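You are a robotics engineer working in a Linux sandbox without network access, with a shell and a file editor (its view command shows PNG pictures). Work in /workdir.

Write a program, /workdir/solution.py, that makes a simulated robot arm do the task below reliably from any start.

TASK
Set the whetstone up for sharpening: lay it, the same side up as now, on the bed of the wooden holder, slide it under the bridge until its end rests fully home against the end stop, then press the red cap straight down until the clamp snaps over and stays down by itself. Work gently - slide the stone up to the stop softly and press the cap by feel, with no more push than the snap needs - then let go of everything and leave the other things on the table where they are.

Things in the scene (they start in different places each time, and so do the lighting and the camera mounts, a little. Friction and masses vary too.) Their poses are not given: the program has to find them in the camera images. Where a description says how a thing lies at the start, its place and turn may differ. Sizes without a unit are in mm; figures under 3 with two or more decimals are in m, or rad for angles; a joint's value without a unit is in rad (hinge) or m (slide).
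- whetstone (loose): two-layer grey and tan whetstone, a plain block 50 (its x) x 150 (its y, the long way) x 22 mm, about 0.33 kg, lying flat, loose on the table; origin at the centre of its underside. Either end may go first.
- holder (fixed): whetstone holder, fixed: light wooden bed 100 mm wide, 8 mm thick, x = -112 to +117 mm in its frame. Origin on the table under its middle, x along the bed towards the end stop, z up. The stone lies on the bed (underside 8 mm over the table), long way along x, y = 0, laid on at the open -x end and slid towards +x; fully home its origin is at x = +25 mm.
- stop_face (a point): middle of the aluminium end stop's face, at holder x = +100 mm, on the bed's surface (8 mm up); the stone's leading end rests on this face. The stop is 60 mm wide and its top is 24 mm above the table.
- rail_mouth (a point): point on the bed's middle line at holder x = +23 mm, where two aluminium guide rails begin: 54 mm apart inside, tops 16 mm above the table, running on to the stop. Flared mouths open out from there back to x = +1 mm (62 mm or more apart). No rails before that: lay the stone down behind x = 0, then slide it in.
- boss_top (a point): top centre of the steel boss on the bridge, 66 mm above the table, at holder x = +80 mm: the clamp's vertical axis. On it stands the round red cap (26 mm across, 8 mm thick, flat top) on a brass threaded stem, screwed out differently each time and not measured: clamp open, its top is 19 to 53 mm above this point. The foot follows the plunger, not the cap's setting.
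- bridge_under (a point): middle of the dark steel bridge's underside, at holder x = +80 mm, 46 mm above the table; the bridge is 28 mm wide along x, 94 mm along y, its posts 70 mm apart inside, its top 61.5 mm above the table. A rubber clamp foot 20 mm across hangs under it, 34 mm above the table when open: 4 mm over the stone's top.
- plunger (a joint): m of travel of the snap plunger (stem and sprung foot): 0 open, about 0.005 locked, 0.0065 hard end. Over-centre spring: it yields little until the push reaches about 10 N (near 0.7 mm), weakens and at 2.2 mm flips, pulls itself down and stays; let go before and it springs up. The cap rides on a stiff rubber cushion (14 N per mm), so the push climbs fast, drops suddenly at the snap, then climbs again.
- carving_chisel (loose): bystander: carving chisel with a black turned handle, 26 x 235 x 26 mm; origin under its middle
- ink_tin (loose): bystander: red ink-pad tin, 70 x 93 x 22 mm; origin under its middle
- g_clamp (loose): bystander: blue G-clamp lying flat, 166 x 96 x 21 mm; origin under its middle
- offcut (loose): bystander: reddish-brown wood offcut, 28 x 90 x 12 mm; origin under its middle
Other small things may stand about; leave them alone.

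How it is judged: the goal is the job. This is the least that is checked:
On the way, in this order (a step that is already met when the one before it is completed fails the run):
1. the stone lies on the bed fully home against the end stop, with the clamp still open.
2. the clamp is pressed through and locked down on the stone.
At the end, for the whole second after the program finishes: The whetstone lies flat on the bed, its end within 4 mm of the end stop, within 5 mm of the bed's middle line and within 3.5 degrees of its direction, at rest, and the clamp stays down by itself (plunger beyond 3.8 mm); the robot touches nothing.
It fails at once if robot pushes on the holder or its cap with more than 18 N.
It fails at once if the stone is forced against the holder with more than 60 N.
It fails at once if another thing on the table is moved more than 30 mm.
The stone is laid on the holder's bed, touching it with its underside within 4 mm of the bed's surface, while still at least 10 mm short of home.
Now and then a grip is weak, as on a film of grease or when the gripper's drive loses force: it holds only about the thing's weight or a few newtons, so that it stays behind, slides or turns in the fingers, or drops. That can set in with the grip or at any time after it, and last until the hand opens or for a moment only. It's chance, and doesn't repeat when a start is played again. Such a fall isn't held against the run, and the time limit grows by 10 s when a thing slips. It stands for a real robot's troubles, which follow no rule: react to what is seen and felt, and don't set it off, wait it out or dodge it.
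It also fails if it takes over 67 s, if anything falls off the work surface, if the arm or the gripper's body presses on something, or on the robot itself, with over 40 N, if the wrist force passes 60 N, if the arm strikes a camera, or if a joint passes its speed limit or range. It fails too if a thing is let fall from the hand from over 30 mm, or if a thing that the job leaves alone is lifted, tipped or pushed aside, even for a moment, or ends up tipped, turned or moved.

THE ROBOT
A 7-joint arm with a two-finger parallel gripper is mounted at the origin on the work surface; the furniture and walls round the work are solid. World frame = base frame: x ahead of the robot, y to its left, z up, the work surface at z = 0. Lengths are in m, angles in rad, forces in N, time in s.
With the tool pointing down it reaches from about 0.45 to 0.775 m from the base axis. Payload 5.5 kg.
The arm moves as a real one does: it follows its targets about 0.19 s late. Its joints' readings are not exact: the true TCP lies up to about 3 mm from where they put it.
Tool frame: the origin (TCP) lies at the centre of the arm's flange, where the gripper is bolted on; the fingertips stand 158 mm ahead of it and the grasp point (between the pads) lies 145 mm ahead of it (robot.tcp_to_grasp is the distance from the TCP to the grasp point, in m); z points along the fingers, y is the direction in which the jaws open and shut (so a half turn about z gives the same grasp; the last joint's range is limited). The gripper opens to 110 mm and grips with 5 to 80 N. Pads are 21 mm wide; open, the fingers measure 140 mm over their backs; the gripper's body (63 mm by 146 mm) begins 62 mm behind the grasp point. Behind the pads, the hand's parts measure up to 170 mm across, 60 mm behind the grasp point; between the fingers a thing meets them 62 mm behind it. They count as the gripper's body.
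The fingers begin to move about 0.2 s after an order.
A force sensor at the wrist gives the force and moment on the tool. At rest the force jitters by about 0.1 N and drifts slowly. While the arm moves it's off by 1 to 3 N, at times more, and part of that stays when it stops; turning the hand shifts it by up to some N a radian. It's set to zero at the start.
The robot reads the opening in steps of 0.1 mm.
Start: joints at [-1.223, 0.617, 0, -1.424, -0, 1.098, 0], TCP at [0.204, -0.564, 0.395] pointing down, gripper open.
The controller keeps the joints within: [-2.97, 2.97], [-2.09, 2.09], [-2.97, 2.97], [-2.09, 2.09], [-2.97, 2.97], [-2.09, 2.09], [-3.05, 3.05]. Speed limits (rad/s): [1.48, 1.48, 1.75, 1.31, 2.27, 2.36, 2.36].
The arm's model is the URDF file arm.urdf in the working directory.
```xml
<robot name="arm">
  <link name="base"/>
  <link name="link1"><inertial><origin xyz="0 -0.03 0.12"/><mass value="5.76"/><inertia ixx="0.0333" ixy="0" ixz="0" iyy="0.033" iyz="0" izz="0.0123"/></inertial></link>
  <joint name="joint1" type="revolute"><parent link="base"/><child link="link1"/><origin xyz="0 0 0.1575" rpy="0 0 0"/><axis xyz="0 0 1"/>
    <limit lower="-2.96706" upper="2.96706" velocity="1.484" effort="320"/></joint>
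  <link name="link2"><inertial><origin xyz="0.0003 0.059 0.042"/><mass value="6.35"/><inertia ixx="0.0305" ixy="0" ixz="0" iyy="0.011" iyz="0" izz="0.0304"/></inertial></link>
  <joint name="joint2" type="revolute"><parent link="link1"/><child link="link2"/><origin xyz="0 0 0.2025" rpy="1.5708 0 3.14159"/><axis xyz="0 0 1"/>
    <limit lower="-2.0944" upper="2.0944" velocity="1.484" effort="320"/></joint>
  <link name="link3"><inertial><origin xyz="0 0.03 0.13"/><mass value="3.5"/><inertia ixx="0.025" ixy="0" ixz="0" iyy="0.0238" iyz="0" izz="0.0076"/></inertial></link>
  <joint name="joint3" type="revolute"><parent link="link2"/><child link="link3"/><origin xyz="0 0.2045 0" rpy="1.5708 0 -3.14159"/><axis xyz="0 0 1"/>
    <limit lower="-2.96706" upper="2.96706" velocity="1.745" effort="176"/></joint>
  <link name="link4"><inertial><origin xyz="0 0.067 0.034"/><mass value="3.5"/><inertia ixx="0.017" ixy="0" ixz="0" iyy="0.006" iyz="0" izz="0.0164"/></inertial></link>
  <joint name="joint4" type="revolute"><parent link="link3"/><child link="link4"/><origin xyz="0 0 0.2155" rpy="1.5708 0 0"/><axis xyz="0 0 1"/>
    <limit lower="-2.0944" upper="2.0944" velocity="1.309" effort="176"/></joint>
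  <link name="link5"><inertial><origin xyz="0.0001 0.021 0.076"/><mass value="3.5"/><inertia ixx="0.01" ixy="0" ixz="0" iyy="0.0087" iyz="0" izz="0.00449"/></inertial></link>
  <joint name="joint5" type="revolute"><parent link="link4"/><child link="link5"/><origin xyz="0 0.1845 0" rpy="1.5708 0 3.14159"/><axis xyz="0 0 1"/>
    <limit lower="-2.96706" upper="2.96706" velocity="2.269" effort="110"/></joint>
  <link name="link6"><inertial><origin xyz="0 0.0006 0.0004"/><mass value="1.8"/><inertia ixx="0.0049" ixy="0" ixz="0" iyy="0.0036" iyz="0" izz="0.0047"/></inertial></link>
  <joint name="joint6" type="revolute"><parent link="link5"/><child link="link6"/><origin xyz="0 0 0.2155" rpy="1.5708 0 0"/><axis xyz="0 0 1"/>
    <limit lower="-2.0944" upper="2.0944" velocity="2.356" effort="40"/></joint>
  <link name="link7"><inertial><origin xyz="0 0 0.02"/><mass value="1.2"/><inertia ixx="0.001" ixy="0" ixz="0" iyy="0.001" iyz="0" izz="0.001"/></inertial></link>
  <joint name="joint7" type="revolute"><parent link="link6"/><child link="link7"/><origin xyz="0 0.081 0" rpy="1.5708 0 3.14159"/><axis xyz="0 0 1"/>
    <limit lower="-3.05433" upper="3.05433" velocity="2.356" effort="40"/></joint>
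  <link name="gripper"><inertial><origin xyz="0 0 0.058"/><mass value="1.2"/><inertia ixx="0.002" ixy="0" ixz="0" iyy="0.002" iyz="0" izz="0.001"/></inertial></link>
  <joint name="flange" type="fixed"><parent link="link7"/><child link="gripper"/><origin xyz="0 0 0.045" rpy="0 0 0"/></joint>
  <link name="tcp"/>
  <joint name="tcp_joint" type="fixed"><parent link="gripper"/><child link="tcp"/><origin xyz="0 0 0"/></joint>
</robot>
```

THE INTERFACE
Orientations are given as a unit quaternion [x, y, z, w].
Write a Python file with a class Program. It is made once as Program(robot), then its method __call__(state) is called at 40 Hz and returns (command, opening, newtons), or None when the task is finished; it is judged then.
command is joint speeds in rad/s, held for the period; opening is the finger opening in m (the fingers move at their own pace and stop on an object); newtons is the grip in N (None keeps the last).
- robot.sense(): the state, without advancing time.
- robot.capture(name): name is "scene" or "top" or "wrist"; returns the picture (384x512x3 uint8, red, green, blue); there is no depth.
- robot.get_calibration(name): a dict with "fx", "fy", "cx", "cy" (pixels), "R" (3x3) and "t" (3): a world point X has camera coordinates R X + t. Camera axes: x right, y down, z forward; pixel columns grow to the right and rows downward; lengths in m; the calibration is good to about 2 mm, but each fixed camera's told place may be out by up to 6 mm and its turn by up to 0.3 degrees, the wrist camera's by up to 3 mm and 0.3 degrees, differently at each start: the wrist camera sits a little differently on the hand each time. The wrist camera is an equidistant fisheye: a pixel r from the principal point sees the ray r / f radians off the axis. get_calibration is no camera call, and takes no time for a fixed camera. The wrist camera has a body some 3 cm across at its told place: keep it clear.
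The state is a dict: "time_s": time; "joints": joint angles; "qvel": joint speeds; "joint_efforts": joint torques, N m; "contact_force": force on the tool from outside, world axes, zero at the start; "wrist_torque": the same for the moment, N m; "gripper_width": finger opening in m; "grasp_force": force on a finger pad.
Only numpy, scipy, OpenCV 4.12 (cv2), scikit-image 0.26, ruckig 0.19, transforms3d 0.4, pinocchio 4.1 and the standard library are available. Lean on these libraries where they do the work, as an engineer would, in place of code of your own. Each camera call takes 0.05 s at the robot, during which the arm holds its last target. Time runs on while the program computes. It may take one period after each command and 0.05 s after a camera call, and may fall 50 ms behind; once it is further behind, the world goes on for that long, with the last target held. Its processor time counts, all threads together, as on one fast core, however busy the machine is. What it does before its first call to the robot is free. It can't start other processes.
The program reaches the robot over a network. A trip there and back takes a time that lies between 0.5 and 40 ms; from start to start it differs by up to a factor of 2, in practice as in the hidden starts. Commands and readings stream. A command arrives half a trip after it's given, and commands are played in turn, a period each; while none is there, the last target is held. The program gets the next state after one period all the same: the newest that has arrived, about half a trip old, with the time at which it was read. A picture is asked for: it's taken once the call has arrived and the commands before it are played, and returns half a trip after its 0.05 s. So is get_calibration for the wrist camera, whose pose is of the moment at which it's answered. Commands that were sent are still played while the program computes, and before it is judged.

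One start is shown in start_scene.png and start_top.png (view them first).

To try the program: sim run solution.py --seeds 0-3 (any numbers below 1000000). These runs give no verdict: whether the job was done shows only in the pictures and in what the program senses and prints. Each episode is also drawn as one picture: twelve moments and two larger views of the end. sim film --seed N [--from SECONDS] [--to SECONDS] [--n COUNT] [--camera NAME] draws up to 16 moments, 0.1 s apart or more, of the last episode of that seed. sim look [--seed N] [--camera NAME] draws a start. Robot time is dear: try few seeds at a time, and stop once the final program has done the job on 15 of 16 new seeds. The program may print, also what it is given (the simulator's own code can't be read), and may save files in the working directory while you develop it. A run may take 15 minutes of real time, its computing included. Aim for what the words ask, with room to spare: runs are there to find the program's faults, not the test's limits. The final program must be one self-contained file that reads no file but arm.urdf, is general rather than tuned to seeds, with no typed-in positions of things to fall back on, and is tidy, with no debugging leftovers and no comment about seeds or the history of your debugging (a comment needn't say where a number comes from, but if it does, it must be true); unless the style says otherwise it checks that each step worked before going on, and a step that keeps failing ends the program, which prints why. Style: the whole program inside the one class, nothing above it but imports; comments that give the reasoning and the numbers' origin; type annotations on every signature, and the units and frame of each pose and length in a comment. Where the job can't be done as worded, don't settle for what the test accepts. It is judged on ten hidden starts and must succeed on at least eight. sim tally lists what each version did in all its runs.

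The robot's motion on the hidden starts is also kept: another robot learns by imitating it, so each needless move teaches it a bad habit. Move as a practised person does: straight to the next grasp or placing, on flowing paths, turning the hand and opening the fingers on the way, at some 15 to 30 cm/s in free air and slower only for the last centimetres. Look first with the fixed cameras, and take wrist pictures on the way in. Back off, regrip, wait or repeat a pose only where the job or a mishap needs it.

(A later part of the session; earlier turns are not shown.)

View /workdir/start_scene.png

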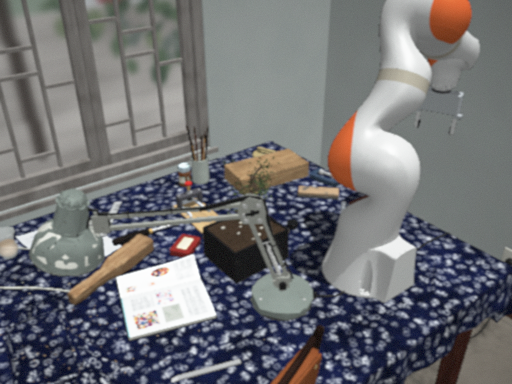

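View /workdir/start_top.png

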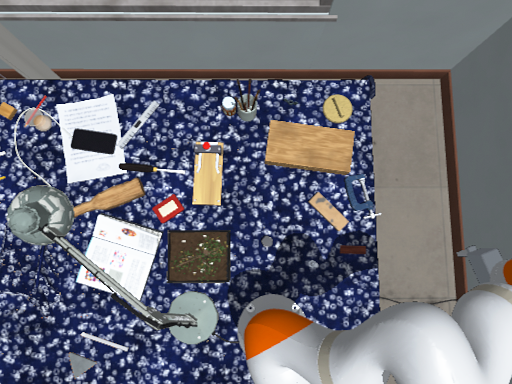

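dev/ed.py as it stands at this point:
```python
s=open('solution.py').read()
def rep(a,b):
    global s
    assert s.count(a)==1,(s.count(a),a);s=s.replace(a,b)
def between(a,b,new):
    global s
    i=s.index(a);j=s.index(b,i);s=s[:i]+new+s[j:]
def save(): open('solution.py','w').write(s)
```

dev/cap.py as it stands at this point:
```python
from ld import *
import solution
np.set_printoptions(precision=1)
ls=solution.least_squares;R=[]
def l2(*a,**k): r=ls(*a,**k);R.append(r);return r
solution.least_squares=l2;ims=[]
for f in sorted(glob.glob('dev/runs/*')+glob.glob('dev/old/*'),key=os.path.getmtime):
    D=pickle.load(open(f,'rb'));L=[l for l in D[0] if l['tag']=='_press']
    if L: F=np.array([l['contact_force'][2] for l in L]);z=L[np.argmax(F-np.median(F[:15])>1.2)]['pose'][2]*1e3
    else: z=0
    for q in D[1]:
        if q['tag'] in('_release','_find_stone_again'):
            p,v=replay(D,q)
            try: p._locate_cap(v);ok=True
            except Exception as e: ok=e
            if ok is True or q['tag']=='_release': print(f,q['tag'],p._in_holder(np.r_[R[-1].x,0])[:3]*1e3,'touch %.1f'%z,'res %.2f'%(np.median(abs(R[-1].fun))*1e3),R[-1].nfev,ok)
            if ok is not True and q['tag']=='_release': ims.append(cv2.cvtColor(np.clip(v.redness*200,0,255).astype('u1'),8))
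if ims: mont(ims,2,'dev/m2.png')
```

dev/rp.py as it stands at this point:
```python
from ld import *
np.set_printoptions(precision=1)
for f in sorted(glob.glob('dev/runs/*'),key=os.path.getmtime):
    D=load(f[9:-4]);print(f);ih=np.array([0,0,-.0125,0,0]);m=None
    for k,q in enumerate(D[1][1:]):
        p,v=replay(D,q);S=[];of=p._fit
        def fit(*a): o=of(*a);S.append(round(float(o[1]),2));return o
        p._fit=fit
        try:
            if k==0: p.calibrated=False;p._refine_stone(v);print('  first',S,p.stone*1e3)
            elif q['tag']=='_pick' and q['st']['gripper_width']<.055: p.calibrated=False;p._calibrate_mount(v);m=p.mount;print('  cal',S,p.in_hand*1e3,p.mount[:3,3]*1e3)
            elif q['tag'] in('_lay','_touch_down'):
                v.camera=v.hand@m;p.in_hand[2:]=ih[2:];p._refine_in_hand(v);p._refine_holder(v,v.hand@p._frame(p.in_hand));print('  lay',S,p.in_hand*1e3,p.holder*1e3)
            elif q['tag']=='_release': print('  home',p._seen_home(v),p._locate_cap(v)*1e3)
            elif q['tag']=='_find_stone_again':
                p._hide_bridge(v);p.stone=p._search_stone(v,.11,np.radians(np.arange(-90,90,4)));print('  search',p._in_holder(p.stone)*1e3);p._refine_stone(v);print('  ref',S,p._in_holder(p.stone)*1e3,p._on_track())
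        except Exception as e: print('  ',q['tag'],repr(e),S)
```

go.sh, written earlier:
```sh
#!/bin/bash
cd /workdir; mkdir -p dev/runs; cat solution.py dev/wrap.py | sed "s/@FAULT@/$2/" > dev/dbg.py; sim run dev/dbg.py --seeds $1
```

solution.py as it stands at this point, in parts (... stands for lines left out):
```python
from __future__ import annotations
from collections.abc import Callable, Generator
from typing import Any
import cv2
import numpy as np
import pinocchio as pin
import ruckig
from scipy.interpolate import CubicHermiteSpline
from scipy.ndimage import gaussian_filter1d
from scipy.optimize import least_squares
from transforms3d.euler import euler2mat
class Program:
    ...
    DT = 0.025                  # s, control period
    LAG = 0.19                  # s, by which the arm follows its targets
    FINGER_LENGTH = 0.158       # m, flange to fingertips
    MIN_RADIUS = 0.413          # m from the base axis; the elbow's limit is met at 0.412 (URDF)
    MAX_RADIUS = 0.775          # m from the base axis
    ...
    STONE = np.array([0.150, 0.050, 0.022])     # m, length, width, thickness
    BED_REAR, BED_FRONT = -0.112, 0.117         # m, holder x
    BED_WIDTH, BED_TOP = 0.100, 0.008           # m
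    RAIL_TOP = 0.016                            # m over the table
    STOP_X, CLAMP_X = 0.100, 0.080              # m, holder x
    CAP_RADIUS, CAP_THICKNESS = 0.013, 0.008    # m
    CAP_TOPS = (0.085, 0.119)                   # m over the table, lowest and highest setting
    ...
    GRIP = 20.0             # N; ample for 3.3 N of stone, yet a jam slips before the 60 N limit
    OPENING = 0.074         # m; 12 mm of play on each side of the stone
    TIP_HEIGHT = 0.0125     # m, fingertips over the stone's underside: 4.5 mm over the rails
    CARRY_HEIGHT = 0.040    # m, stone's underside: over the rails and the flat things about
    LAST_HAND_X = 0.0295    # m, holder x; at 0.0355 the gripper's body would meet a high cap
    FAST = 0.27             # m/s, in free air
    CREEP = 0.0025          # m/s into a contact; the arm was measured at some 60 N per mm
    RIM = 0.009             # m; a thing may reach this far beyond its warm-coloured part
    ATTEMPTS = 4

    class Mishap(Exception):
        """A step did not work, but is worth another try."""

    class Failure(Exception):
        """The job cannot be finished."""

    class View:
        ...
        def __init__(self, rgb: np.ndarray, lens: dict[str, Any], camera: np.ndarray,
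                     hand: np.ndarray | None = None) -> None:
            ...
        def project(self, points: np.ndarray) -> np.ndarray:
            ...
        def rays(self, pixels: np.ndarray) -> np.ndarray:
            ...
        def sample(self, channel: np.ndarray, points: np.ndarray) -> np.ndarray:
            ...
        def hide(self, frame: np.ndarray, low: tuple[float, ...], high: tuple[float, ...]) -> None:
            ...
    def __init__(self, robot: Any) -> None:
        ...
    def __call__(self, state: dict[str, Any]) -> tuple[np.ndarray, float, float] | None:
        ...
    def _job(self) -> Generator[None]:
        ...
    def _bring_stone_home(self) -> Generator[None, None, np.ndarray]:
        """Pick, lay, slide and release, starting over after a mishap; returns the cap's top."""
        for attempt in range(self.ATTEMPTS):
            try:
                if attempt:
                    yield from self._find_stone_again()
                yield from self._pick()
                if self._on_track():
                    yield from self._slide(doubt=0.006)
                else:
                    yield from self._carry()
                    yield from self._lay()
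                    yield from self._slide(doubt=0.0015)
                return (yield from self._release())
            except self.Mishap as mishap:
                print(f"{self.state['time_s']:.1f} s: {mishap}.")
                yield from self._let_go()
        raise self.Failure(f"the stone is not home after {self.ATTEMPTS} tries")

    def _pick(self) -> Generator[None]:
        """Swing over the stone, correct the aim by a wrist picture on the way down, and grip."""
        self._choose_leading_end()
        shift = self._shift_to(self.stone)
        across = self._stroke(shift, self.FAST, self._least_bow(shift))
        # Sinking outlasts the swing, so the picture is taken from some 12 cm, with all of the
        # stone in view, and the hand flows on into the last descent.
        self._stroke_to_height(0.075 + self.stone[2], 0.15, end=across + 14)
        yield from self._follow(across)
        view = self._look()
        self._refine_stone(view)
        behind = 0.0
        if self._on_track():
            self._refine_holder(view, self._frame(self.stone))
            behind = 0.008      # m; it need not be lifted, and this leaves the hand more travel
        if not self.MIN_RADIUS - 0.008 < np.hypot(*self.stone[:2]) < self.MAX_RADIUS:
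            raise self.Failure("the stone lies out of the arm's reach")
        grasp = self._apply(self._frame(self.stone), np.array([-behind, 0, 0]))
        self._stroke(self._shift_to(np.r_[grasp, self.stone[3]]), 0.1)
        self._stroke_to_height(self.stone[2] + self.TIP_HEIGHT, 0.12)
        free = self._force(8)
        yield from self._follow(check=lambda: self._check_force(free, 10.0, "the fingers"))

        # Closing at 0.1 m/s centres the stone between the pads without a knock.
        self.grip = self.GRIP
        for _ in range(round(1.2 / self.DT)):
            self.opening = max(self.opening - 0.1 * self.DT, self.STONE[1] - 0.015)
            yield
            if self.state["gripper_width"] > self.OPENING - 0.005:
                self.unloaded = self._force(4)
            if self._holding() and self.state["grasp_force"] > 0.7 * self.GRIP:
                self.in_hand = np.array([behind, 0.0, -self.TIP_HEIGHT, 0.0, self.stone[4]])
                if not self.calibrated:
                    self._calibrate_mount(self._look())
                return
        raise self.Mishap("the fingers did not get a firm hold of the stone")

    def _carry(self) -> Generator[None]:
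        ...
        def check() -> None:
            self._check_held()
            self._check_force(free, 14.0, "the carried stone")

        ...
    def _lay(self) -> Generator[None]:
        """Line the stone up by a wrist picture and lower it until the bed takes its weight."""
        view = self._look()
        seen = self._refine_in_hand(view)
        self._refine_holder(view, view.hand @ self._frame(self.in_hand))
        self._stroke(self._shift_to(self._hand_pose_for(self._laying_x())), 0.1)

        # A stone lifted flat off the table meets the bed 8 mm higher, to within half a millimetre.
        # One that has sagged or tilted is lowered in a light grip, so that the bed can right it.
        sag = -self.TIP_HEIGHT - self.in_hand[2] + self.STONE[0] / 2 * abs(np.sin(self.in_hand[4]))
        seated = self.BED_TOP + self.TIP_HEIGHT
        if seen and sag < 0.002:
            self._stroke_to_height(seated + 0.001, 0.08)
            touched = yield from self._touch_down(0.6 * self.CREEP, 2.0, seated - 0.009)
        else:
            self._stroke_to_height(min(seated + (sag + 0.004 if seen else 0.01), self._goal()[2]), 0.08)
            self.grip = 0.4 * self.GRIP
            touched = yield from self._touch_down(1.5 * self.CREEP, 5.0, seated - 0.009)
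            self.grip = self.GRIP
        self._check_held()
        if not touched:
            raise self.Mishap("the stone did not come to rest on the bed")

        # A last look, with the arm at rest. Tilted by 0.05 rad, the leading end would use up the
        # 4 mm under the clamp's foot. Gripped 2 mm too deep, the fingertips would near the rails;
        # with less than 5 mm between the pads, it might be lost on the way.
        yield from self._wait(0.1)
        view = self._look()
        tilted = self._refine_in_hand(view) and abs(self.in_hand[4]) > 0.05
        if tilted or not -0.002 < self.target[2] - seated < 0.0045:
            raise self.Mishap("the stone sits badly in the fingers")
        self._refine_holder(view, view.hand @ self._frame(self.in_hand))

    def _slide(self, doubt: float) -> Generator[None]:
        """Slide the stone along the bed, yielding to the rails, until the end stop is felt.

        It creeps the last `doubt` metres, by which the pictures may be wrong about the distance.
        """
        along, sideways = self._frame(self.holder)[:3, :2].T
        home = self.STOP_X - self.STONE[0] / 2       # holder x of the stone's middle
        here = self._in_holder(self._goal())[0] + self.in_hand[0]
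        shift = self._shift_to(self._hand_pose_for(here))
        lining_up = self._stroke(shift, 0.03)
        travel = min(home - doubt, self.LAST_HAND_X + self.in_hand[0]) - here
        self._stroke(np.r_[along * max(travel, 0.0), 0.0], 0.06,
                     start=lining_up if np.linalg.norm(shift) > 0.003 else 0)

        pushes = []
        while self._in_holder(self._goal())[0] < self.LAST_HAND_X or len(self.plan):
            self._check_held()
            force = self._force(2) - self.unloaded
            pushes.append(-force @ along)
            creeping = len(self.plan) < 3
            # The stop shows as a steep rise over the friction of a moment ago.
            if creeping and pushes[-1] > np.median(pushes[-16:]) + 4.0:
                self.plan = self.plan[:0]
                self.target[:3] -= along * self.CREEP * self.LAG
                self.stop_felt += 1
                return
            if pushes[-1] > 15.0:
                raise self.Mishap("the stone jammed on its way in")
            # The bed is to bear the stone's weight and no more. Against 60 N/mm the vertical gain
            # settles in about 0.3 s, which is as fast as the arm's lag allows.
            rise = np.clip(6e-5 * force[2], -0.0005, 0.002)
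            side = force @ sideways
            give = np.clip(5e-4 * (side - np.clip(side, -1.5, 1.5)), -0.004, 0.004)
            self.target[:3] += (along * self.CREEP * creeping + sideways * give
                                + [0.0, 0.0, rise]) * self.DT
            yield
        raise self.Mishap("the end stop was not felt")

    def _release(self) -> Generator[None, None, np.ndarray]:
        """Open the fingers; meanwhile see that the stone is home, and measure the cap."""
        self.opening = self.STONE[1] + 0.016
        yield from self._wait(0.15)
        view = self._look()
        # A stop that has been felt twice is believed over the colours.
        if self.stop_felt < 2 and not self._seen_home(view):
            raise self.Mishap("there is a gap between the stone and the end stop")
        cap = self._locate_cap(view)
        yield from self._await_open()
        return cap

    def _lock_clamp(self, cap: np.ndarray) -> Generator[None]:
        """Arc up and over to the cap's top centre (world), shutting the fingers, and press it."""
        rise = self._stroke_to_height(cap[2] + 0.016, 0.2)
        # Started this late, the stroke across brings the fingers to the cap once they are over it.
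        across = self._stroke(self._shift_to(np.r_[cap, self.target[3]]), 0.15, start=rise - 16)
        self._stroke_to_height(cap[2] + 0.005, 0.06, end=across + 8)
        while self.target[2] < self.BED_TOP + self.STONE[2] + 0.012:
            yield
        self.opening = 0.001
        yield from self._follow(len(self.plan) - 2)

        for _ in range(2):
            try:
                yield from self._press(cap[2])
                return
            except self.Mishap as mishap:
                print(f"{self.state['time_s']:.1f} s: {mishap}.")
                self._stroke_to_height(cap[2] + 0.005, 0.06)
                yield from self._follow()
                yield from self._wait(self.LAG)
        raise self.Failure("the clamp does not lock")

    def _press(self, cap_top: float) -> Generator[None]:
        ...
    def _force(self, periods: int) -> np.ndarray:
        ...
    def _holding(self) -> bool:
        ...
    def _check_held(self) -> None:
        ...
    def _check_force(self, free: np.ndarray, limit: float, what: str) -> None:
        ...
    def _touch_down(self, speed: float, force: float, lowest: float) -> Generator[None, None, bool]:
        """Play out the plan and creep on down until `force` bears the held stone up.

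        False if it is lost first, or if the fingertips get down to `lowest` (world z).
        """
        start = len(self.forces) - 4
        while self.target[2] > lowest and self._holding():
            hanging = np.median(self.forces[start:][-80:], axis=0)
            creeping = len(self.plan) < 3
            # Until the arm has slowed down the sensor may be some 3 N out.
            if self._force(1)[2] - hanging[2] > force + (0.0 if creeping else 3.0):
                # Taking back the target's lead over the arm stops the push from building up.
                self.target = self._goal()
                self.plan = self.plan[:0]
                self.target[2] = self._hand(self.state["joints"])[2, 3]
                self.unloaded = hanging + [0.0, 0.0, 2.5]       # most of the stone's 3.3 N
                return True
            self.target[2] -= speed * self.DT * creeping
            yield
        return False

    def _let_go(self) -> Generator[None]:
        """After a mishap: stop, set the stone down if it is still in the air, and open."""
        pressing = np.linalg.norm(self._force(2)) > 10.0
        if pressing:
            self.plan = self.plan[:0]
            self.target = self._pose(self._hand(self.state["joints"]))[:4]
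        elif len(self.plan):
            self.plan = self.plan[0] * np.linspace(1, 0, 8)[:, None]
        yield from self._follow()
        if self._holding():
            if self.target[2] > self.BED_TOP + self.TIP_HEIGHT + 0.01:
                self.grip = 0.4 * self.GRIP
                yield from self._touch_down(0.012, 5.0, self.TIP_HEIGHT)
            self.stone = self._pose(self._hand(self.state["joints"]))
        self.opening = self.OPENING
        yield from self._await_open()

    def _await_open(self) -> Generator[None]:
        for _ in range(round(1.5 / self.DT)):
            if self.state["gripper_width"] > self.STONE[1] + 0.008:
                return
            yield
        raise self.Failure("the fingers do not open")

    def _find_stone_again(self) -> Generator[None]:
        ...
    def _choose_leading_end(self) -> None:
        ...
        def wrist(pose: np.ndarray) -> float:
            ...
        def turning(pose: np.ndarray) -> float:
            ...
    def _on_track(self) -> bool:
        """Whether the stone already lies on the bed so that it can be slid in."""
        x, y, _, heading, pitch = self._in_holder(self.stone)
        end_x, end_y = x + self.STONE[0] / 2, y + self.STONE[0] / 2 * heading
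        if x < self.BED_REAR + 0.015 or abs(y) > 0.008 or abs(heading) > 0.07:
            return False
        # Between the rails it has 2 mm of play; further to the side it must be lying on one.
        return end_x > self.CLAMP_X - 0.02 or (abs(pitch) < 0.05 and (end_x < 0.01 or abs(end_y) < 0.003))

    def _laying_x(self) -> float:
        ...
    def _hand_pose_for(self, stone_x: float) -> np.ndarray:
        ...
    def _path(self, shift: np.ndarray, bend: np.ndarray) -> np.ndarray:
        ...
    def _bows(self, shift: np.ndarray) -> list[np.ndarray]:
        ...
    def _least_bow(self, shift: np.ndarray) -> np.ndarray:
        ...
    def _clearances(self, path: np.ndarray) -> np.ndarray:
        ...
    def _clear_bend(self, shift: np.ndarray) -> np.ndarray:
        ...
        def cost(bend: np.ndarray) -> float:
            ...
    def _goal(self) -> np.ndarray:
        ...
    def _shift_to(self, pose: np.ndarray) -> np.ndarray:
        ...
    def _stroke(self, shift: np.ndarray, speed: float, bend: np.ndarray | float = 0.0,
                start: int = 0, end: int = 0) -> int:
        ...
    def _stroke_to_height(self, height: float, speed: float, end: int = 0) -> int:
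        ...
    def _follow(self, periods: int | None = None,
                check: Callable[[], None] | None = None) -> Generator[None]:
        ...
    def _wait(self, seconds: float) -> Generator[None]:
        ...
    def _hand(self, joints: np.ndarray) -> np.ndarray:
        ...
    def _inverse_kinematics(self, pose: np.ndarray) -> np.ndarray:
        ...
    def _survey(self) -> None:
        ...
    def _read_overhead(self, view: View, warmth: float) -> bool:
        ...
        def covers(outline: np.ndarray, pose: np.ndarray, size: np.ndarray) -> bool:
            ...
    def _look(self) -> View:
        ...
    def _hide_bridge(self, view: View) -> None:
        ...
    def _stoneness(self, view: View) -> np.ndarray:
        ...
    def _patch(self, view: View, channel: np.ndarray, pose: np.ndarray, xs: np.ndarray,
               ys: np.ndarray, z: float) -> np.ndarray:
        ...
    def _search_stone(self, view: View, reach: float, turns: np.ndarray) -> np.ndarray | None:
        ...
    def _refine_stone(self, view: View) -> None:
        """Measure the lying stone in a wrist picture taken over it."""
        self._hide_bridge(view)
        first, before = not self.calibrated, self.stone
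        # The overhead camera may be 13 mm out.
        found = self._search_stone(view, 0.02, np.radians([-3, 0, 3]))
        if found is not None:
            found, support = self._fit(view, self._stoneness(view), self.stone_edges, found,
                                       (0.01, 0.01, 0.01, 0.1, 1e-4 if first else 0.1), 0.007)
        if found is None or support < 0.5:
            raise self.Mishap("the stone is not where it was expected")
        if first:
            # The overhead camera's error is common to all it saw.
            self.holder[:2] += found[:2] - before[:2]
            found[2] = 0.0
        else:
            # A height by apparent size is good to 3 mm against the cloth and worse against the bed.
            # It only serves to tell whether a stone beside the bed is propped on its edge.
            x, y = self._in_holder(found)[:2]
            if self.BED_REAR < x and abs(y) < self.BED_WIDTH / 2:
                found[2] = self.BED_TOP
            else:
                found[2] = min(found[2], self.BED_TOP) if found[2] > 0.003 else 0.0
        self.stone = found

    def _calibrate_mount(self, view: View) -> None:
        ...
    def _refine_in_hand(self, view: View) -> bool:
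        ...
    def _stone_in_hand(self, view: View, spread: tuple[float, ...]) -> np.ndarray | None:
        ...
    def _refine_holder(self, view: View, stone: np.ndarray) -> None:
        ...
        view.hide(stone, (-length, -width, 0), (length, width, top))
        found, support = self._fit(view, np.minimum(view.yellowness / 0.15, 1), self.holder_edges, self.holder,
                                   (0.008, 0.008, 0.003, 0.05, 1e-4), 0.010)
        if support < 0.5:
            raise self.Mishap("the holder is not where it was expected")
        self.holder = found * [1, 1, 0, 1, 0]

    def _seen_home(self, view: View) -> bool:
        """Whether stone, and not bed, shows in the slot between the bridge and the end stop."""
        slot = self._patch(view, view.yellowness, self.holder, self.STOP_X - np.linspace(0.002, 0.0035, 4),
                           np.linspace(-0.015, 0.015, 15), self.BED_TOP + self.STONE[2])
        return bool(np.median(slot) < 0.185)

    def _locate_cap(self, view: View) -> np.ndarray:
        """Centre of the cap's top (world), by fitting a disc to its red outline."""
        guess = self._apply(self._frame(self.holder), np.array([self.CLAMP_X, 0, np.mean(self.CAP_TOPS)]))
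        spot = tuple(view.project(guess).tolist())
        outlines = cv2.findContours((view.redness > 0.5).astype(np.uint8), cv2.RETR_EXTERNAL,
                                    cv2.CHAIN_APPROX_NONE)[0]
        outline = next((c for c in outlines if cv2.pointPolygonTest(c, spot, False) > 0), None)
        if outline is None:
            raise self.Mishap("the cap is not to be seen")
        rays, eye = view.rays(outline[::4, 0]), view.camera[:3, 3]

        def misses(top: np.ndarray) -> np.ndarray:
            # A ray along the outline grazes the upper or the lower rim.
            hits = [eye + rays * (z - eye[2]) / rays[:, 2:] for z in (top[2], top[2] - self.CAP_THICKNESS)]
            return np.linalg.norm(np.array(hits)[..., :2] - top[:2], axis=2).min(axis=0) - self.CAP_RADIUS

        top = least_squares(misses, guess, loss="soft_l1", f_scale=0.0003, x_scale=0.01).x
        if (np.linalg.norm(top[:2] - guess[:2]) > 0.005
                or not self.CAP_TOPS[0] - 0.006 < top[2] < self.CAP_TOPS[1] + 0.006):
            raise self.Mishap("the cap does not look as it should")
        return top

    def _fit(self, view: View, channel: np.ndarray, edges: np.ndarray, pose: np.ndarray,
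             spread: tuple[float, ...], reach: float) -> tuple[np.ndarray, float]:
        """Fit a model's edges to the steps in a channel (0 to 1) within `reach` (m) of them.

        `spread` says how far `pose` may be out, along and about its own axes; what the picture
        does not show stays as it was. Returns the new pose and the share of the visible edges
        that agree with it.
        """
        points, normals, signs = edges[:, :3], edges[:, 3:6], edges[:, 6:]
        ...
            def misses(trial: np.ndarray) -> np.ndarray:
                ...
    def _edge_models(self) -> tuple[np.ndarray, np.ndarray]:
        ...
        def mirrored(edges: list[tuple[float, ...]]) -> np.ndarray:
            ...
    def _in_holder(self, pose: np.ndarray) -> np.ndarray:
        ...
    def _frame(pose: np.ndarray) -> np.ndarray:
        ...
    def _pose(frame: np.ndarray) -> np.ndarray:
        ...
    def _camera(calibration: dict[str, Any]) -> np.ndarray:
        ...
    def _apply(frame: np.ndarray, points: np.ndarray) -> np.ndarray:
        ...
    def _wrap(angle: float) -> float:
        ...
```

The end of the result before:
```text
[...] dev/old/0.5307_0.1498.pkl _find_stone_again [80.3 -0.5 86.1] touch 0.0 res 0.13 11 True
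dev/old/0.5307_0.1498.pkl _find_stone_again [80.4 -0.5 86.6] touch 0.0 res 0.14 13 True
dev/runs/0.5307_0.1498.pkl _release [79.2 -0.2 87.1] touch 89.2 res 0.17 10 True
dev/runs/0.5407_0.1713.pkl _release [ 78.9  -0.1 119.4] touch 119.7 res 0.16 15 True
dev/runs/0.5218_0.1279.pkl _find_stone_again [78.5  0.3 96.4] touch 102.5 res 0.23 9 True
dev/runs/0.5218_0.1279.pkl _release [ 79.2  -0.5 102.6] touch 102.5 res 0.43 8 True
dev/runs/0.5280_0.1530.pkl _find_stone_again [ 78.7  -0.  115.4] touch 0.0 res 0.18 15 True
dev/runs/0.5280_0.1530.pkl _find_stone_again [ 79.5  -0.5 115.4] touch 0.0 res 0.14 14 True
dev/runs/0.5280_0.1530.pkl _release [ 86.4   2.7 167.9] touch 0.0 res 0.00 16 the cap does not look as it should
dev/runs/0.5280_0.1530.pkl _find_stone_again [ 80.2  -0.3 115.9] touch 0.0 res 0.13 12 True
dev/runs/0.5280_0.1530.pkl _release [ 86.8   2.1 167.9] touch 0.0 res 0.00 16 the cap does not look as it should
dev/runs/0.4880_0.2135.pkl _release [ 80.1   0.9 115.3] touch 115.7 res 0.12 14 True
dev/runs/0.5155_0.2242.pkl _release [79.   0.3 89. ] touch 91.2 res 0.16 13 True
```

```bash
cd /workdir; cat > dev/ed7.py <<'E'
from ed import *
import ed
between("        def misses(top","    def _fit(",'''        def misses(top: np.ndarray) -> np.ndarray:
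            # A ray along the outline grazes the upper or the lower rim. The outline shows some
            # 0.3 mm inside the nominal radius: so much made the heights agree with touch.
            hits = [eye + rays * (z - eye[2]) / rays[:, 2:] for z in (top[2], top[2] - self.CAP_THICKNESS)]
            radii = np.linalg.norm(np.array(hits)[..., :2] - top[:2], axis=2).min(axis=0)
            return radii - (self.CAP_RADIUS - 0.0003)

        room = np.array([0.008, 0.008, np.ptp(self.CAP_TOPS) / 2 + 0.009])
        fit = least_squares(misses, guess, bounds=(guess - room, guess + room),
                            loss="soft_l1", f_scale=0.0003, x_scale=0.01)
        if np.median(np.abs(fit.fun)) > 0.0008 or np.any(np.abs(fit.x - guess) > room - 0.001):
            raise self.Mishap("the cap does not look as it should")
        return fit.x

''')
ed.s=ed.s.replace("cap[2] + 0.005, 0.06","cap[2] + 0.004, 0.06")
between("                if self._on_track():\n                    yield from self._slide","            except self.Mishap",'''                if self._on_track():
                    felt = yield from self._slide(doubt=0.003)
                else:
                    yield from self._carry()
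                    yield from self._lay()
                    felt = yield from self._slide(doubt=0.0015)
                return (yield from self._release(felt))
''')
rep("def _slide(self, doubt: float) -> Generator[None]:","def _slide(self, doubt: float) -> Generator[None, None, bool]:")
rep('''until the end stop is felt.

        It creeps the last `doubt` metres, by which the pictures may be wrong about the distance.
''','''up to the end stop.

        It creeps over the stretch, `doubt` metres each way, where the pictures put the stop.
        Returns whether the stop was felt.
''')
between("        pushes = []","            self._check_held()\n            force",'''        last_x = min(home + doubt + 0.002 - self.in_hand[0], self.LAST_HAND_X)     # for the hand
        pushes = []
        while len(self.plan) or self._in_holder(self.target)[0] < last_x:
''')
between("            # The stop shows","            if pushes[-1] > 15",'''            # The stop shows as a step over the friction of a moment ago. Even a weak grip gives
            # 2 N of that before it slides, and the sensor is steady to 0.3 N at a creep.
            if creeping and pushes[-1] > np.median(pushes[-16:]) + 2.0:
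                self.plan = self.plan[:0]
                self.stop_felt += 1
                self.target[:3] -= along * self.CREEP * self.LAG / 2
                return True
''')
rep('''        raise self.Mishap("the end stop was not felt")''','        return False')
rep("def _release(self) ->","def _release(self, felt: bool) ->")
between("        # A stop that has been felt twice","        cap = self._locate_cap",'''        # Seeing the stone at the stop is enough. Feeling the stop is enough unless the bed shows
        # there, and feeling it twice is believed over the colours.
        stone, bed = self._slot_shows(view)
        if not (stone or (felt and (not bed or self.stop_felt > 1))):
            raise self.Mishap("the stone has not reached the end stop")
''')
between("    def _seen_home","    def _locate_cap",'''    def _slot_shows(self, view: View) -> tuple[bool, bool]:
        """Whether plainly the stone, and whether plainly the bed, shows 2 mm before the end stop."""
        def slot(channel: np.ndarray) -> float:
            return np.median(self._patch(view, channel, self.holder, self.STOP_X - np.linspace(0.0015, 0.0025, 3),
                                         np.linspace(-0.015, 0.015, 15), self.BED_TOP + self.STONE[2]))

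        return slot(self._stoneness(view)) > 0.8, slot(view.yellowness) > 0.185

''')
between("        # A last look, with","            raise self.Mishap(\"the stone sits",'''        # A last look, with the arm at rest. A tilted stone touches early, and at 0.05 rad would
        # hit the clamp's foot. Gripped 2 mm too deep, the fingertips would near the rails; with
        # less than 5 mm between the pads, it might be lost on the way.
        yield from self._wait(0.1)
        view = self._look()
        early = self.target[2] - seated
        tilted = self._refine_in_hand(view) and abs(self.in_hand[4]) > 0.04 and early > 0.0008
        if tilted or not -0.002 < early < 0.0045:
''')
rep("np.array([behind, 0.0, -self.TIP_HEIGHT, 0.0, self.stone[4]])","np.array([behind, 0.0, -self.TIP_HEIGHT, 0.0, self.stone[4] * (self.stone[2] > 0)])")
between("        pressing = np.linalg","    def _await_open",'''        if np.linalg.norm(self._force(2)) > 10.0:
            self.plan = self.plan[:0]
            self.target = self._pose(self._hand(self.state["joints"]))[:4]
        elif len(self.plan):
            self.plan = self.plan[0] * np.linspace(1, 0, 8)[:, None]
        held = self._holding()
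        if held:
            yield from self._follow()
            if self.target[2] > self.BED_TOP + self.TIP_HEIGHT + 0.01:
                self.grip = 0.4 * self.GRIP
                yield from self._touch_down(0.012, 5.0, self.TIP_HEIGHT)
            self.stone = self._pose(self._hand(self.state["joints"]))
        self.opening = self.OPENING
        if held:
            yield from self._await_open()

''')
rep("    ATTEMPTS = 4\n","    ATTEMPTS = 7            # a weak grip may recur; a try takes about 5 s\n")
save()
E
python dev/ed7.py; sed -i 's/_seen_home/_slot_shows/' dev/wrap.py dev/rp.py; python dev/cap.py | grep _release; python dev/rp.py | grep home; sed -n '/def _bring_stone_home/,/def _lock_clamp/p' solution.py
```

```text
dev/old/0.5391_0.1775.pkl _release [79.9  0.5 98.7] touch 96.8 res 0.27 7 True
dev/old/0.4728_0.1401.pkl _release [ 80.4   0.1 109.6] touch 107.7 res 0.31 9 True
dev/old/0.5646_0.2111.pkl _release [79.5  0.7 88.5] touch 88.2 res 0.15 8 True
dev/old/0.5742_0.1968.pkl _release [79.5  1.  97.6] touch 96.4 res 0.17 7 True
dev/old/0.5307_0.1498.pkl _release [79.8  0.2 89.7] touch 0.0 res 0.18 10 True
dev/runs/0.5307_0.1498.pkl _release [79.7 -0.  88.7] touch 89.2 res 0.17 11 True
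dev/runs/0.5407_0.1713.pkl _release [ 79.4   0.1 120.2] touch 119.7 res 0.16 13 True
dev/runs/0.5218_0.1279.pkl _release [ 79.6  -0.2 103.9] touch 102.5 res 0.42 7 True
dev/runs/0.5280_0.1530.pkl _release [ 80.9  -0.1 120.6] touch 0.0 res 0.14 10 True
dev/runs/0.5280_0.1530.pkl _release [ 80.6  -0.  120.6] touch 0.0 res 0.12 11 True
dev/runs/0.4880_0.2135.pkl _release [ 80.5   1.  116.3] touch 115.7 res 0.12 10 True
dev/runs/0.5155_0.2242.pkl _release [79.6  0.6 90.6] touch 91.2 res 0.16 9 True
  home (np.True_, np.False_) [612.5 151.3  88.7]
  home (np.True_, np.False_) [622.  170.3 120.2]
  home (np.True_, np.False_) [595.5 132.6 103.9]
  home (np.True_, np.False_) [606.8 147.9 120.6]
  home (np.True_, np.False_) [606.8 148.  120.6]
  home (np.True_, np.False_) [568.7 228.2 116.3]
  home (np.True_, np.False_) [601.4 210.9  90.6]
    def _bring_stone_home(self) -> Generator[None, None, np.ndarray]:
        """Pick, lay, slide and release, starting over after a mishap; returns the cap's top."""
        for attempt in range(self.ATTEMPTS):
            try:
                if attempt:
                    yield from self._find_stone_again()
                yield from self._pick()
                if self._on_track():
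                    felt = yield from self._slide(doubt=0.003)
                else:
                    yield from self._carry()
                    yield from self._lay()
                    felt = yield from self._slide(doubt=0.0015)
                return (yield from self._release(felt))
            except self.Mishap as mishap:
                print(f"{self.state['time_s']:.1f} s: {mishap}.")
                yield from self._let_go()
        raise self.Failure(f"the stone is not home after {self.ATTEMPTS} tries")

    def _pick(self) -> Generator[None]:
        """Swing over the stone, correct the aim by a wrist picture on the way down, and grip."""
        self._choose_leading_end()
        shift = self._shift_to(self.stone)
        across = self._stroke(shift, self.FAST, self._least_bow(shift))
        # Sinking outlasts the swing, so the picture is taken from some 12 cm, with all of the
        # stone in view, and the hand flows on into the last descent.
        self._stroke_to_height(0.075 + self.stone[2], 0.15, end=across + 14)
        yield from self._follow(across)
        view = self._look()
        self._refine_stone(view)
        behind = 0.0
        if self._on_track():
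            self._refine_holder(view, self._frame(self.stone))
            behind = 0.008      # m; it need not be lifted, and this leaves the hand more travel
        if not self.MIN_RADIUS - 0.008 < np.hypot(*self.stone[:2]) < self.MAX_RADIUS:
            raise self.Failure("the stone lies out of the arm's reach")
        grasp = self._apply(self._frame(self.stone), np.array([-behind, 0, 0]))
        self._stroke(self._shift_to(np.r_[grasp, self.stone[3]]), 0.1)
        self._stroke_to_height(self.stone[2] + self.TIP_HEIGHT, 0.12)
        free = self._force(8)
        yield from self._follow(check=lambda: self._check_force(free, 10.0, "the fingers"))

        # Closing at 0.1 m/s centres the stone between the pads without a knock.
        self.grip = self.GRIP
        for _ in range(round(1.2 / self.DT)):
            self.opening = max(self.opening - 0.1 * self.DT, self.STONE[1] - 0.015)
            yield
            if self.state["gripper_width"] > self.OPENING - 0.005:
                self.unloaded = self._force(4)
            if self._holding() and self.state["grasp_force"] > 0.7 * self.GRIP:
                self.in_hand = np.array([behind, 0.0, -self.TIP_HEIGHT, 0.0, self.stone[4] * (self.stone[2] > 0)])
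                if not self.calibrated:
                    self._calibrate_mount(self._look())
                return
        raise self.Mishap("the fingers did not get a firm hold of the stone")

    def _carry(self) -> Generator[None]:
        """Lift the stone and take it, turning, to over the open end of the bed."""
        free = self._force(4)
        lift = self._stroke_to_height(self.CARRY_HEIGHT + self.TIP_HEIGHT, 0.15)
        shift = self._shift_to(self._hand_pose_for(self._laying_x()))
        across = self._stroke(shift, self.FAST, self._clear_bend(shift), start=round(0.55 * lift))
        # It sinks to 8 mm over the rails as it arrives, while the arm catches up for a picture.
        self._stroke_to_height(self.RAIL_TOP + 0.008 + self.TIP_HEIGHT, 0.08, end=across + 11)

        def check() -> None:
            self._check_held()
            self._check_force(free, 14.0, "the carried stone")

        yield from self._follow(across + 5, check)

    def _lay(self) -> Generator[None]:
        """Line the stone up by a wrist picture and lower it until the bed takes its weight."""
        view = self._look()
        seen = self._refine_in_hand(view)
        self._refine_holder(view, view.hand @ self._frame(self.in_hand))
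        self._stroke(self._shift_to(self._hand_pose_for(self._laying_x())), 0.1)

        # A stone lifted flat off the table meets the bed 8 mm higher, to within half a millimetre.
        # One that has sagged or tilted is lowered in a light grip, so that the bed can right it.
        sag = -self.TIP_HEIGHT - self.in_hand[2] + self.STONE[0] / 2 * abs(np.sin(self.in_hand[4]))
        seated = self.BED_TOP + self.TIP_HEIGHT
        if seen and sag < 0.002:
            self._stroke_to_height(seated + 0.001, 0.08)
            touched = yield from self._touch_down(0.6 * self.CREEP, 2.0, seated - 0.009)
        else:
            self._stroke_to_height(min(seated + (sag + 0.004 if seen else 0.01), self._goal()[2]), 0.08)
            self.grip = 0.4 * self.GRIP
            touched = yield from self._touch_down(1.5 * self.CREEP, 5.0, seated - 0.009)
            self.grip = self.GRIP
        self._check_held()
        if not touched:
            raise self.Mishap("the stone did not come to rest on the bed")

        # A last look, with the arm at rest. A tilted stone touches early, and at 0.05 rad would
        # hit the clamp's foot. Gripped 2 mm too deep, the fingertips would near the rails; with
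        # less than 5 mm between the pads, it might be lost on the way.
        yield from self._wait(0.1)
        view = self._look()
        early = self.target[2] - seated
        tilted = self._refine_in_hand(view) and abs(self.in_hand[4]) > 0.04 and early > 0.0008
        if tilted or not -0.002 < early < 0.0045:
            raise self.Mishap("the stone sits badly in the fingers")
        self._refine_holder(view, view.hand @ self._frame(self.in_hand))

    def _slide(self, doubt: float) -> Generator[None, None, bool]:
        """Slide the stone along the bed, yielding to the rails, up to the end stop.

        It creeps over the stretch, `doubt` metres each way, where the pictures put the stop.
        Returns whether the stop was felt.
        """
        along, sideways = self._frame(self.holder)[:3, :2].T
        home = self.STOP_X - self.STONE[0] / 2       # holder x of the stone's middle
        here = self._in_holder(self._goal())[0] + self.in_hand[0]
        shift = self._shift_to(self._hand_pose_for(here))
        lining_up = self._stroke(shift, 0.03)
        travel = min(home - doubt, self.LAST_HAND_X + self.in_hand[0]) - here
        self._stroke(np.r_[along * max(travel, 0.0), 0.0], 0.06,
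                     start=lining_up if np.linalg.norm(shift) > 0.003 else 0)

        last_x = min(home + doubt + 0.002 - self.in_hand[0], self.LAST_HAND_X)     # for the hand
        pushes = []
        while len(self.plan) or self._in_holder(self.target)[0] < last_x:
            self._check_held()
            force = self._force(2) - self.unloaded
            pushes.append(-force @ along)
            creeping = len(self.plan) < 3
            # The stop shows as a step over the friction of a moment ago. Even a weak grip gives
            # 2 N of that before it slides, and the sensor is steady to 0.3 N at a creep.
            if creeping and pushes[-1] > np.median(pushes[-16:]) + 2.0:
                self.plan = self.plan[:0]
                self.stop_felt += 1
                self.target[:3] -= along * self.CREEP * self.LAG / 2
                return True
            if pushes[-1] > 15.0:
                raise self.Mishap("the stone jammed on its way in")
            # The bed is to bear the stone's weight and no more. Against 60 N/mm the vertical gain
            # settles in about 0.3 s, which is as fast as the arm's lag allows.
            rise = np.clip(6e-5 * force[2], -0.0005, 0.002)
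            side = force @ sideways
            give = np.clip(5e-4 * (side - np.clip(side, -1.5, 1.5)), -0.004, 0.004)
            self.target[:3] += (along * self.CREEP * creeping + sideways * give
                                + [0.0, 0.0, rise]) * self.DT
            yield
        return False

    def _release(self, felt: bool) -> Generator[None, None, np.ndarray]:
        """Open the fingers; meanwhile see that the stone is home, and measure the cap."""
        self.opening = self.STONE[1] + 0.016
        yield from self._wait(0.15)
        view = self._look()
        # Seeing the stone at the stop is enough. Feeling the stop is enough unless the bed shows
        # there, and feeling it twice is believed over the colours.
        stone, bed = self._slot_shows(view)
        if not (stone or (felt and (not bed or self.stop_felt > 1))):
            raise self.Mishap("the stone has not reached the end stop")
        cap = self._locate_cap(view)
        yield from self._await_open()
        return cap

    def _lock_clamp(self, cap: np.ndarray) -> Generator[None]:
```

```bash
cd /workdir; cat > dev/ed8.py <<'E'
from ed import *
rep("self.stone[4] * (self.stone[2] > 0)])","self.stone[4]])")
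rep('''            else:
                found[2] = min(found[2], self.BED_TOP) if found[2] > 0.003 else 0.0
''','''            elif found[2] > 0.003:
                found[2] = min(found[2], self.BED_TOP)
            else:
                found[2] = found[4] = 0.0
''')
rep('''Even a weak grip gives
            # 2 N of that before it slides, and the sensor is steady to 0.3 N at a creep.''','''Weak grips were seen to
            # give a step of 3 N before they slid; the sensor is steady to 0.3 N at a creep.''')
save()
E
python dev/ed8.py; dev/go.sh 12 _carry,0.9,0.2,0.056,20; dev/go.sh 14 _carry,1.45,0.2,0.056,20; dev/go.sh 27 _carry,1.4,0.2,0.056,20; python dev/sum.py 3
```

```text
seed 12: ran (24.3 s)
  peaks (forces smoothed over 0.04 s; joint_speed as a share of its limit): {'wrist_N': 4.69, 'joint_speed': 0.68}
  printed:
    5.5 s: the stone slipped out of the fingers.
    9.8 s: the stone slipped out of the fingers.
    Done: the stone is home and the clamp is locked.
    log 0.4757_0.1429
seed 12 drawn, picture: /workdir/pics/film_15_12.png
1 run
seed 14: ran (20.51 s)
  peaks (forces smoothed over 0.04 s; joint_speed as a share of its limit): {'wrist_N': 14.98, 'joint_speed': 0.65}
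  printed:
    5.9 s: the stone slipped out of the fingers.
    Done: the stone is home and the clamp is locked.
    log 0.4887_0.2315
seed 14 drawn, picture: /workdir/pics/film_16_14.png
1 run
seed 27: ran (21.64 s)
  peaks (forces smoothed over 0.04 s; joint_speed as a share of its limit): {'wrist_N': 12.24, 'joint_speed': 0.58}
  printed:
    5.7 s: the stone slipped out of the fingers.
    Done: the stone is home and the clamp is locked.
    log 0.4939_0.1523
seed 27 drawn, picture: /workdir/pics/film_17_27.png
1 run
0.4757_0.1429 T23.0 minsup 0.94 shade 0.00 mount[ 79.6  10.  138.2] pic3-4[-0.1  0.2  1.7] inhand[ 0.  -8.3 32.7]
      lead 24 lay z 19.9 Fz -0.2 | slide Fz -0.7..0.7 Fxy 1.7 y -0.0 home 24.5 F 4.9 | cap[ 80.    0.1 116.2] touch 115.5 peak 4.7 depth 2.8
0.4887_0.2315 T19.2 minsup 0.95 shade 0.00 mount[ 79.6  10.9 138.9] pic3-4[0.1 0.  0.2] inhand[  1.5 -12.5  -0.2]
      lead 12 lay z 22.1 Fz 16.8 | slide Fz -1.3..2.2 Fxy 2.0 y 0.0 home 26.0 F 6.5 | cap[ 79.8   0.1 110.8] touch 110.6 peak 4.9 depth 2.7
0.4939_0.1523 T20.3 minsup 0.94 shade 0.00 mount[ 79.6  12.  141. ] pic3-4[ 0.1 -0.1 -0.2] inhand[  0.  -12.   30.8]
      lead 15 lay z 23.4 Fz 13.5 | slide Fz 0.0..3.7 Fxy 3.1 y -0.1 home 24.7 F 6.9 | cap[ 79.6   0.6 115.7] touch 115.1 peak 5.1 depth 2.7
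```

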